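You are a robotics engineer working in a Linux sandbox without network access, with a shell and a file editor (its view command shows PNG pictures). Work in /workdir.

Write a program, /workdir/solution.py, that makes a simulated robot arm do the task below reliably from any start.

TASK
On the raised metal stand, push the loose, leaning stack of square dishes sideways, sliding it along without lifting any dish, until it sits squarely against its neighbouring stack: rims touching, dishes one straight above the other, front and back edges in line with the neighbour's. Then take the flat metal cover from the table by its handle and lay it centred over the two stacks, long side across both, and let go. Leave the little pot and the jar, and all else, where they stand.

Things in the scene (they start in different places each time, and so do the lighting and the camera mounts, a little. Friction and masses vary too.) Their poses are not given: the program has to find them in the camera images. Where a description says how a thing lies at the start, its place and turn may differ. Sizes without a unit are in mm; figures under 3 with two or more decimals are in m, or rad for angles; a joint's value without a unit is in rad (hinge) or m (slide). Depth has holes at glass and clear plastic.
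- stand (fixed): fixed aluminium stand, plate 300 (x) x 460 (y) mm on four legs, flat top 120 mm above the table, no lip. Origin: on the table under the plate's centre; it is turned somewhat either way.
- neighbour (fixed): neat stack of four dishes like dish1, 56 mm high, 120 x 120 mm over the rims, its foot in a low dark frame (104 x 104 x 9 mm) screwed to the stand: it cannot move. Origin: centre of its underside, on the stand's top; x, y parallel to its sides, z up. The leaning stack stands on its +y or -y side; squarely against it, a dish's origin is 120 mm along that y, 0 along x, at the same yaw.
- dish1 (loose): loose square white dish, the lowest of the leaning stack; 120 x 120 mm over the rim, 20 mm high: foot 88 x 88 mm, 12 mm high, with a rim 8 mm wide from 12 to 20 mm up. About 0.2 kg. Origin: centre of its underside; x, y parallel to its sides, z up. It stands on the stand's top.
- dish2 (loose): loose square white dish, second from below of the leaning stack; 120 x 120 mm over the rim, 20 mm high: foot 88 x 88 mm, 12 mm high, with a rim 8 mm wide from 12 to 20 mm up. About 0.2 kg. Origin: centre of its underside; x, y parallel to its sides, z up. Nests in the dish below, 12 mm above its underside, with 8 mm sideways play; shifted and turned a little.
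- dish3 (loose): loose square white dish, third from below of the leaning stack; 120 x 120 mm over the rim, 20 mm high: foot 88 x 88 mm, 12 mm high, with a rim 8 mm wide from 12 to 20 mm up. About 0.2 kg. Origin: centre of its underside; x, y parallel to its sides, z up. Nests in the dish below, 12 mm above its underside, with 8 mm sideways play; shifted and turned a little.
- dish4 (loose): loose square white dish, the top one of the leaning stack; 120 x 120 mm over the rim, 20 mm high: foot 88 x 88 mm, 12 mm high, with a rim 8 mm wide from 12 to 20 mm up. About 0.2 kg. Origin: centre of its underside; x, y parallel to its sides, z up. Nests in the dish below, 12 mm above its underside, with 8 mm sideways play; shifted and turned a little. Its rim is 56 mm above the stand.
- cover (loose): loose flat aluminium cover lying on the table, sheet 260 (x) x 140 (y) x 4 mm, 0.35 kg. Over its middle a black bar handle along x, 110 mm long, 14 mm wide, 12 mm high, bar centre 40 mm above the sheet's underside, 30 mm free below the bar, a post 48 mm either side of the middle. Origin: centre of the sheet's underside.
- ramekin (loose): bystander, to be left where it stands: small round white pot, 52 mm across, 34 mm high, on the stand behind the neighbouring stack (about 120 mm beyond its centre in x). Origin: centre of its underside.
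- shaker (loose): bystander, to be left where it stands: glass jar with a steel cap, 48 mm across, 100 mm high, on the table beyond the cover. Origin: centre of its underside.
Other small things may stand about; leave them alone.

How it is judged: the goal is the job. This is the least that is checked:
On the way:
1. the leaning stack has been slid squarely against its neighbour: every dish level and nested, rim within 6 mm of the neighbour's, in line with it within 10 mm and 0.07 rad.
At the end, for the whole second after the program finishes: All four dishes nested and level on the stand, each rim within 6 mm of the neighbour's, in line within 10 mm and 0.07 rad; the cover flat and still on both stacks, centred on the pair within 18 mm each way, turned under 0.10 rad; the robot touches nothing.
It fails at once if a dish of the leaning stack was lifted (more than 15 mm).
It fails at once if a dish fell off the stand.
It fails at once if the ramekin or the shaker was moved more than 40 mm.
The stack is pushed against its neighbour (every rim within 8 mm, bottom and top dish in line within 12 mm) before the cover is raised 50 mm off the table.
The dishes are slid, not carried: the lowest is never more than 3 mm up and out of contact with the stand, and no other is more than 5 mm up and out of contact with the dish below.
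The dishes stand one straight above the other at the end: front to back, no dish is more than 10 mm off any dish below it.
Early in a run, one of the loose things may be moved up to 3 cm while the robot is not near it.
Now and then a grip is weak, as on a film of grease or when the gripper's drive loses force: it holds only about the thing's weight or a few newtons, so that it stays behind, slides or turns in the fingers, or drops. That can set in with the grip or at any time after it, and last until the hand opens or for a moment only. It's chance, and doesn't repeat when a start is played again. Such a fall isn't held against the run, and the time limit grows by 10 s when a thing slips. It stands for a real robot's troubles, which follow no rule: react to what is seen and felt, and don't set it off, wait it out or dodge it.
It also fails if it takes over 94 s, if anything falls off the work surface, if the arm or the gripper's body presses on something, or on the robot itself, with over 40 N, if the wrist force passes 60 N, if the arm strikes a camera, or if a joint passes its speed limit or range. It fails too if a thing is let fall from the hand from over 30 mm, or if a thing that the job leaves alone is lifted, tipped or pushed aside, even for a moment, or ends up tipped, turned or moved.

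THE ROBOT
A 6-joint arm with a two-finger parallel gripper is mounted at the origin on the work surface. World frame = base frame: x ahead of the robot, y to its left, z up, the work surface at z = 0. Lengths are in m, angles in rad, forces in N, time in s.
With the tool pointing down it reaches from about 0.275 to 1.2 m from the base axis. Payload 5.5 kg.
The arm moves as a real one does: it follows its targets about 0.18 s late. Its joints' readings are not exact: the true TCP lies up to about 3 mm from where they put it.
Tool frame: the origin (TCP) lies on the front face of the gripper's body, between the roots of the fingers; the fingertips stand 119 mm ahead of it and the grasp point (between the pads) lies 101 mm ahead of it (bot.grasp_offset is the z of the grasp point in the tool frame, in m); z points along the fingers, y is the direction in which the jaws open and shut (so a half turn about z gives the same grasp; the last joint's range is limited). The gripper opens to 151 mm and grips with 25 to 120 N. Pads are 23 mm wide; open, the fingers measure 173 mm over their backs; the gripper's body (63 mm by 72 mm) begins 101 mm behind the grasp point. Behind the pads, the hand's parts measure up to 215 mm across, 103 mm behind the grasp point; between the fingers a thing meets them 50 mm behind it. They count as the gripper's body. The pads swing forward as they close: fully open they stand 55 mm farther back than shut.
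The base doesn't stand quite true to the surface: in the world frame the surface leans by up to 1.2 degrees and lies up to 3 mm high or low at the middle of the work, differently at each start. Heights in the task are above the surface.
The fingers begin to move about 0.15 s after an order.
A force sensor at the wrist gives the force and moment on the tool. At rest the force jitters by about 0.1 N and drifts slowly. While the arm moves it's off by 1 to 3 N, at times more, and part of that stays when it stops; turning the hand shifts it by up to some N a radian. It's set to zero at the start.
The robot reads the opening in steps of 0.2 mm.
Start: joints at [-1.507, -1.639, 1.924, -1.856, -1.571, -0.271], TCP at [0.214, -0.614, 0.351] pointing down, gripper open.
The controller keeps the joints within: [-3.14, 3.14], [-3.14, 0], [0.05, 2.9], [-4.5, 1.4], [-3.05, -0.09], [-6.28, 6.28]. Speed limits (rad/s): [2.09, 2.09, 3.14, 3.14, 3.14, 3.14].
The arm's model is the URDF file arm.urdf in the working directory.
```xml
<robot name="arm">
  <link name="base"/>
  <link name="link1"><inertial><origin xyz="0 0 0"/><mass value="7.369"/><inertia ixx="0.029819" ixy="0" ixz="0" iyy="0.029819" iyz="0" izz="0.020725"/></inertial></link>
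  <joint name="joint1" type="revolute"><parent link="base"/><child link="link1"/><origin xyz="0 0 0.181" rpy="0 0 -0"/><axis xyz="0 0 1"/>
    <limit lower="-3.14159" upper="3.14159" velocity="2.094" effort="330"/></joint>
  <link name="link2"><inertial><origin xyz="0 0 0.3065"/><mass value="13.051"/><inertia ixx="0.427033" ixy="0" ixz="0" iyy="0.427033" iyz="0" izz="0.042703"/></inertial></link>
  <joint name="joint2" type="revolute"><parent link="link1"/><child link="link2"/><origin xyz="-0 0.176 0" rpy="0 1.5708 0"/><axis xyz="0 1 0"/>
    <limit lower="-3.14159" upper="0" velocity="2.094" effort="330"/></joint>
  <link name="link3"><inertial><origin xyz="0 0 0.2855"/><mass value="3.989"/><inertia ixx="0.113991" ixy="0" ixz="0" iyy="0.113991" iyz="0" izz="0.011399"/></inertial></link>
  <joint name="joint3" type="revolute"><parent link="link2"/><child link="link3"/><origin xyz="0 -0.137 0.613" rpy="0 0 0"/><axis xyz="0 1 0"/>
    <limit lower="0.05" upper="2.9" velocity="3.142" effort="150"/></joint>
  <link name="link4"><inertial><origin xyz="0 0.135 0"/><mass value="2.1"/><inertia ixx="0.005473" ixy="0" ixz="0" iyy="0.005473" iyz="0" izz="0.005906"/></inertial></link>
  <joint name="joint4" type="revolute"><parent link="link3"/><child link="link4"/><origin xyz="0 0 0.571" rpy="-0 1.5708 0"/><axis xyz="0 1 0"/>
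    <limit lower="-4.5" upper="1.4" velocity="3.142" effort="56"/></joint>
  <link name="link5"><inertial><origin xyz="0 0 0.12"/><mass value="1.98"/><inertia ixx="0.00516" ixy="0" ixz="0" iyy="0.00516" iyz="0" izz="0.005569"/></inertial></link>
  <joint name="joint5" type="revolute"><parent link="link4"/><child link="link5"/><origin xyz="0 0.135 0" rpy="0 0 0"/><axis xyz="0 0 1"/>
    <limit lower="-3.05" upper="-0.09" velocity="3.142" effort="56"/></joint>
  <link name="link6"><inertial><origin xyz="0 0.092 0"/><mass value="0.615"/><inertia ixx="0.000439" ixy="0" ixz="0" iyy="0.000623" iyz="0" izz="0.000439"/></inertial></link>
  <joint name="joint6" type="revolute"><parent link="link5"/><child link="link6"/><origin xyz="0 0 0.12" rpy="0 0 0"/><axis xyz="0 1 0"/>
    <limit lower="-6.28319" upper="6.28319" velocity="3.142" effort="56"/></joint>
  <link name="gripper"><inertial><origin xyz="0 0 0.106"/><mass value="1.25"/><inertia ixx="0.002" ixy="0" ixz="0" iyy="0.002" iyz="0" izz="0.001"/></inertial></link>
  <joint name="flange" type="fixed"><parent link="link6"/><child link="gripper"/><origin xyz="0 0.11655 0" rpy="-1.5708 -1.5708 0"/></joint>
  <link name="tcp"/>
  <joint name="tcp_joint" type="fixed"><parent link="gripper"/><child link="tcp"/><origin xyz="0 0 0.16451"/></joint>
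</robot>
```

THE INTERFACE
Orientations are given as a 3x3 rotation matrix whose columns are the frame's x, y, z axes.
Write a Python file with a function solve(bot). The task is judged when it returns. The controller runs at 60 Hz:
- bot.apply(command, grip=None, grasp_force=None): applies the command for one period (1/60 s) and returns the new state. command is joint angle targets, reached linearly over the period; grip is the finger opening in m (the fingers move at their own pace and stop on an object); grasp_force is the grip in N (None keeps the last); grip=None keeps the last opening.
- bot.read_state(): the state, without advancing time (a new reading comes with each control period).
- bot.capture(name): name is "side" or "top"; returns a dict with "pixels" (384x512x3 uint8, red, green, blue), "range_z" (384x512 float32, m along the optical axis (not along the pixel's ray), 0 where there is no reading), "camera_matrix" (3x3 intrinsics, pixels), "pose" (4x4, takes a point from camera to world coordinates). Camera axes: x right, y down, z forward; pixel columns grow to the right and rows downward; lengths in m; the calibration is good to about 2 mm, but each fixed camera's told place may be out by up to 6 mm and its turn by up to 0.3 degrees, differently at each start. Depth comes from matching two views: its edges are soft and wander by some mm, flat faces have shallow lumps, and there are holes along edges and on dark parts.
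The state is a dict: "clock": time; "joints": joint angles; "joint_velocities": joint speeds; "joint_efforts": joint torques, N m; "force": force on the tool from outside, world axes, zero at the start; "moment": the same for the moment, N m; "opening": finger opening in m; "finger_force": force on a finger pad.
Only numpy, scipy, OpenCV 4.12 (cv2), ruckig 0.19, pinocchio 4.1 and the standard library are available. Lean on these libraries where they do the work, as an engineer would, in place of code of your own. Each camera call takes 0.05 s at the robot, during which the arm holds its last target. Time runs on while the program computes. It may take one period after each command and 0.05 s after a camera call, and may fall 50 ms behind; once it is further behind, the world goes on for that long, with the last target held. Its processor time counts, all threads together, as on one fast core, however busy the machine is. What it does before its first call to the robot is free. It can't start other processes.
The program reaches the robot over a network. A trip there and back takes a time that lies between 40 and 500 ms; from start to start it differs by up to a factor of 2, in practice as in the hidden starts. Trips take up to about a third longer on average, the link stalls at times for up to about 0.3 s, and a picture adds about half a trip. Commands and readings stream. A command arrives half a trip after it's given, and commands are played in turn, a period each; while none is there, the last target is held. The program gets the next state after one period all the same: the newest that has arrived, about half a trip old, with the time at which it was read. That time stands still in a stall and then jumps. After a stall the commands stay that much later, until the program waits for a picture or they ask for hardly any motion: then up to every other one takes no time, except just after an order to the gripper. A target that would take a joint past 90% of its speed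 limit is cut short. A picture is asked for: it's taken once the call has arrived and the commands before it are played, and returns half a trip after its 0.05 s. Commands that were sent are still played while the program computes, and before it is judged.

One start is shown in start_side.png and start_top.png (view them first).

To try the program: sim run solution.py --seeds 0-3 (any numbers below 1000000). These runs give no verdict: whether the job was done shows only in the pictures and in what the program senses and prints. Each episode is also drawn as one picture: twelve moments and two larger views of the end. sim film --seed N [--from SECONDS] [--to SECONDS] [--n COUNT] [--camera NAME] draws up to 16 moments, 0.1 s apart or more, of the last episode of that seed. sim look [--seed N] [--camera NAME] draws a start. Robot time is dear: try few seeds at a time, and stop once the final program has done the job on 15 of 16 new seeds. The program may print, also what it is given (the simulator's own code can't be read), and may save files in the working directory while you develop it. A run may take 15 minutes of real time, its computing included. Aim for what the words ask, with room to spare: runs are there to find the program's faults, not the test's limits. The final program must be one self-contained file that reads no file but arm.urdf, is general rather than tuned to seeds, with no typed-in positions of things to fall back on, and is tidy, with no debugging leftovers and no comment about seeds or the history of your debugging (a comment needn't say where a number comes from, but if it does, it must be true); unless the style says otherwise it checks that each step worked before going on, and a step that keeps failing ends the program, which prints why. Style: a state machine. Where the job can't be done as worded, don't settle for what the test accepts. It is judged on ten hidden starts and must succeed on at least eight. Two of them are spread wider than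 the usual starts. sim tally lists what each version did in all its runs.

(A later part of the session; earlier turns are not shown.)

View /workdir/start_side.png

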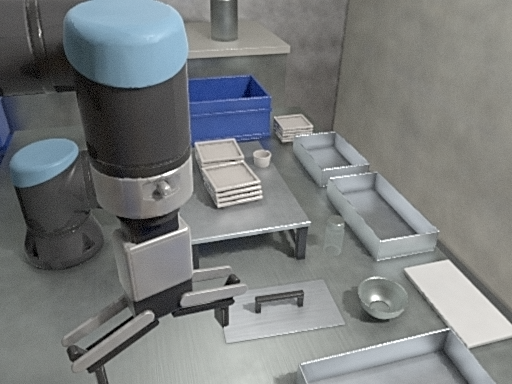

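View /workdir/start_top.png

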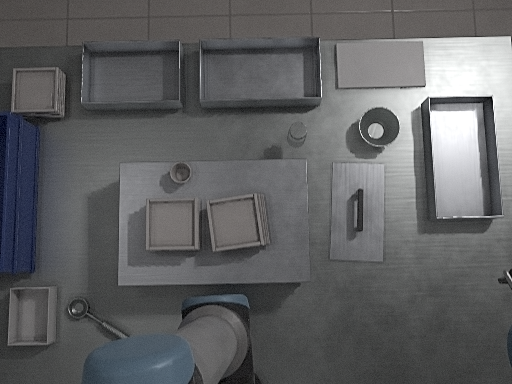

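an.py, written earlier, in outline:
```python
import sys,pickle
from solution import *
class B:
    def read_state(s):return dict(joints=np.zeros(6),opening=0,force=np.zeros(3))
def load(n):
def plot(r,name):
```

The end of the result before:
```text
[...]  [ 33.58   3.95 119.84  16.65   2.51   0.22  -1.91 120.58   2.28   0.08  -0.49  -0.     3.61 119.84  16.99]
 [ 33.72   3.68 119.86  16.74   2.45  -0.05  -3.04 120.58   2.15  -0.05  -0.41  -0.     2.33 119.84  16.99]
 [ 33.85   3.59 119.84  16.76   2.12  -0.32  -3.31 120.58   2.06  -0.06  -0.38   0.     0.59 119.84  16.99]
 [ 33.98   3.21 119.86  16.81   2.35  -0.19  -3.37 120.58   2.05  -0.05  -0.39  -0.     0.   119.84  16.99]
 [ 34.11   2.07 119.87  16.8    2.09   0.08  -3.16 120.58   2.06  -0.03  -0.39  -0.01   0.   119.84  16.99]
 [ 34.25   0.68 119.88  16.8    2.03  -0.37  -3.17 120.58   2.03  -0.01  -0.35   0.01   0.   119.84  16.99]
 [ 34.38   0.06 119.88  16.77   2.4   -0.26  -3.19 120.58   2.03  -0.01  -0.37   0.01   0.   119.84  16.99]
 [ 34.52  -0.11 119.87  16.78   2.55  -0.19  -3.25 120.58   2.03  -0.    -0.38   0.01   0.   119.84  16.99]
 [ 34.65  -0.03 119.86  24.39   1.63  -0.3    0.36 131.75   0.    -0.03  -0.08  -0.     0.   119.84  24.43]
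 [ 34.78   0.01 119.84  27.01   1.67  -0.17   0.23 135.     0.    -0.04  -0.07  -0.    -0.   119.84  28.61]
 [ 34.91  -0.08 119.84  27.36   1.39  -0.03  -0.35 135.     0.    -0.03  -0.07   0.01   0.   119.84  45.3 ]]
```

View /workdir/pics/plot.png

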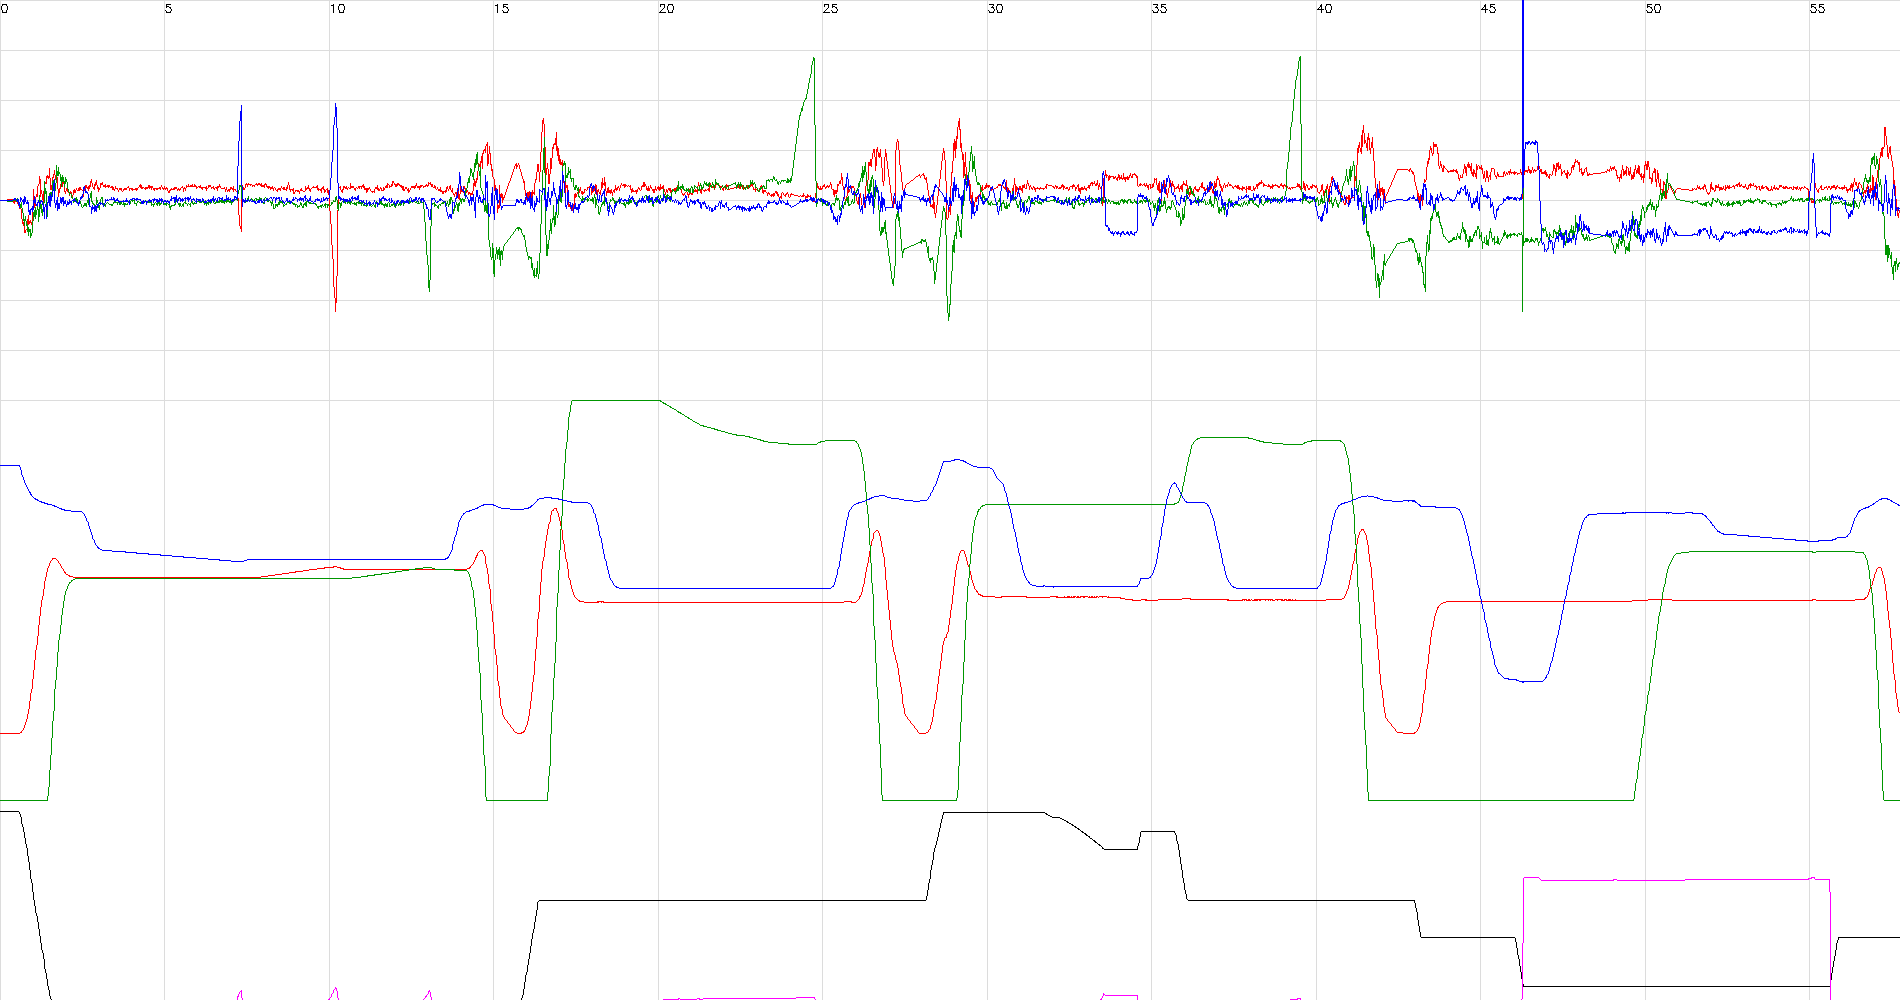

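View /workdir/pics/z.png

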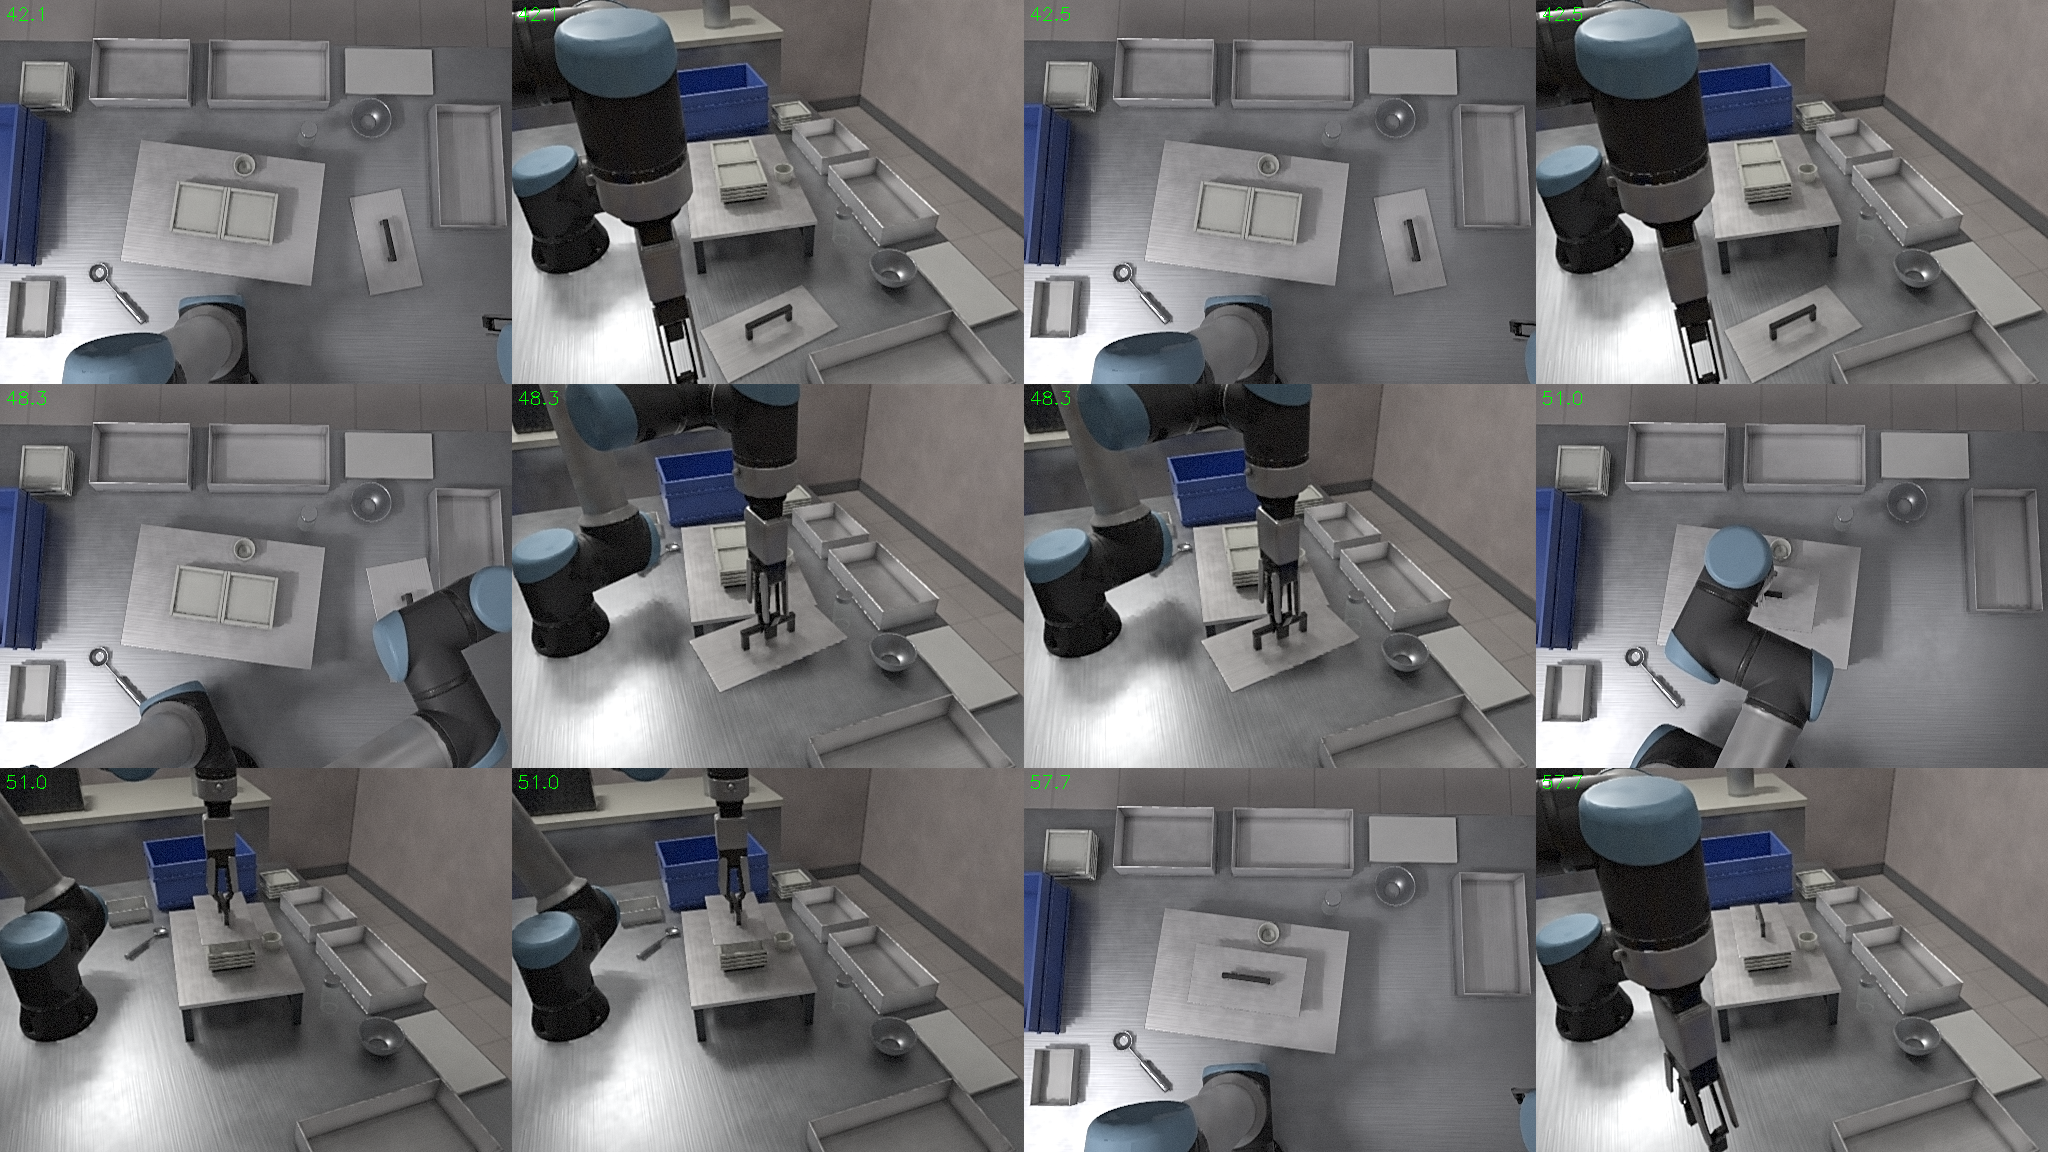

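```bash
cd /workdir; cat > t2.py <<'E'
from an import *
o,r=load('319974');tb=Pose(*o['table']);nb=Pose(*o['nb'])
for t,n,c in o['caps']:
    if n=='top':
        try:print(round(t,1),find_cover(View(c,tb)).p.round(4))
        except StepFailed as e:print(t,e)
a=Arm(B());a.table=Pose(*o['atable']);a.opening=0
for t,n,c in o['caps']:
    if n=='side':
        st=find_table(c);print(round(t,1),st.p.round(4),st.R[:2,2].round(4),tb.R[:2,2].round(4))
        if 48<t<52:
            s=[s for q,k,s in o['log'] if s['clock']<=t][-1];h=a.pose(s['joints']);E=Pose(h.at(0,0,.014),h.R@np.diag([1,-1,-1]))
            v=View(c,st);L=E.local(v.points).reshape(-1,3);x,y,z=L.T
            m=(abs(x)<.11)&(abs(y)<.055)&((abs(y)>.03)|(abs(x)>.075))&(z>-.06)&(z<.04)
            pl,mf=fit_plane(L[m],(.1,.02,.008,.005));print('    ',m.sum(),pl.p.round(4),pl.R[:2,2].round(3),np.percentile(abs(mf),80))
for i in range(6):
    sh=pickle.load(open(f'data/s{i}.pkl','rb'))['top'][0];tb=find_table(sh);v=View(sh,tb);P=v.points.reshape(-1,3)
    m=(P[:,0]>.4)&(P[:,0]<.6)&(P[:,1]>.44)&(P[:,2]>.15)
    print('bin',np.percentile(P[m,1],[1,5,50]).round(3),np.percentile(P[m,2],[50,95]).round(3))
E
python3 t2.py
```

```text
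0.0 [ 0.4016 -0.3965  0.0017]
15.3 [ 0.4039 -0.4135  0.0027]
27.5 [ 0.4039 -0.4136  0.0021]
42.1 [ 0.4039 -0.4136  0.0023]
42.5 [ 0.4039 -0.4134  0.0028]
48.3167 the cover is not in view
50.9833 the cover is not in view
57.7 [0.4541 0.0011 0.1797]
0.0 [0.     0.     0.0004] [ 0.0027 -0.01  ] [-0.0001 -0.01  ]
15.3 [0.     0.     0.0004] [ 0.0025 -0.0103] [-0.0001 -0.01  ]
27.5 [0.     0.     0.0003] [ 0.0031 -0.0096] [-0.0001 -0.01  ]
42.1 [0.     0.     0.0003] [ 0.0025 -0.0099] [-0.0001 -0.01  ]
42.5 [0.     0.     0.0007] [ 0.0028 -0.0104] [-0.0001 -0.01  ]
48.3 [0.     0.     0.0007] [ 0.0027 -0.0119] [-0.0001 -0.01  ]
     2654 [0.     0.     0.0011] [-0.001 -0.019] 0.0020143350527288472
48.3 [0.     0.     0.0006] [ 0.0031 -0.0116] [-0.0001 -0.01  ]
     2675 [0.     0.     0.0011] [-0.002 -0.009] 0.0024348876322655847
51.0 [0.     0.     0.0007] [ 0.003  -0.0119] [-0.0001 -0.01  ]
     1406 [-0.     -0.     -0.0004] [-0.007  0.02 ] 0.041690338209674306
51.0 [0.     0.     0.0005] [ 0.0029 -0.0114] [-0.0001 -0.01  ]
     1384 [0. 0. 0.] [0.01  0.005] 0.042505240384777085
57.7 [0.     0.     0.0005] [ 0.0031 -0.0108] [-0.0001 -0.01  ]
bin [0.497 0.498 0.503] [0.158 0.165]
bin [0.506 0.508 0.512] [0.157 0.171]
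bin [0.497 0.498 0.502] [0.158 0.164]
bin [0.49  0.492 0.498] [0.157 0.163]
bin [0.497 0.499 0.502] [0.157 0.164]
bin [0.496 0.498 0.502] [0.157 0.164]
```

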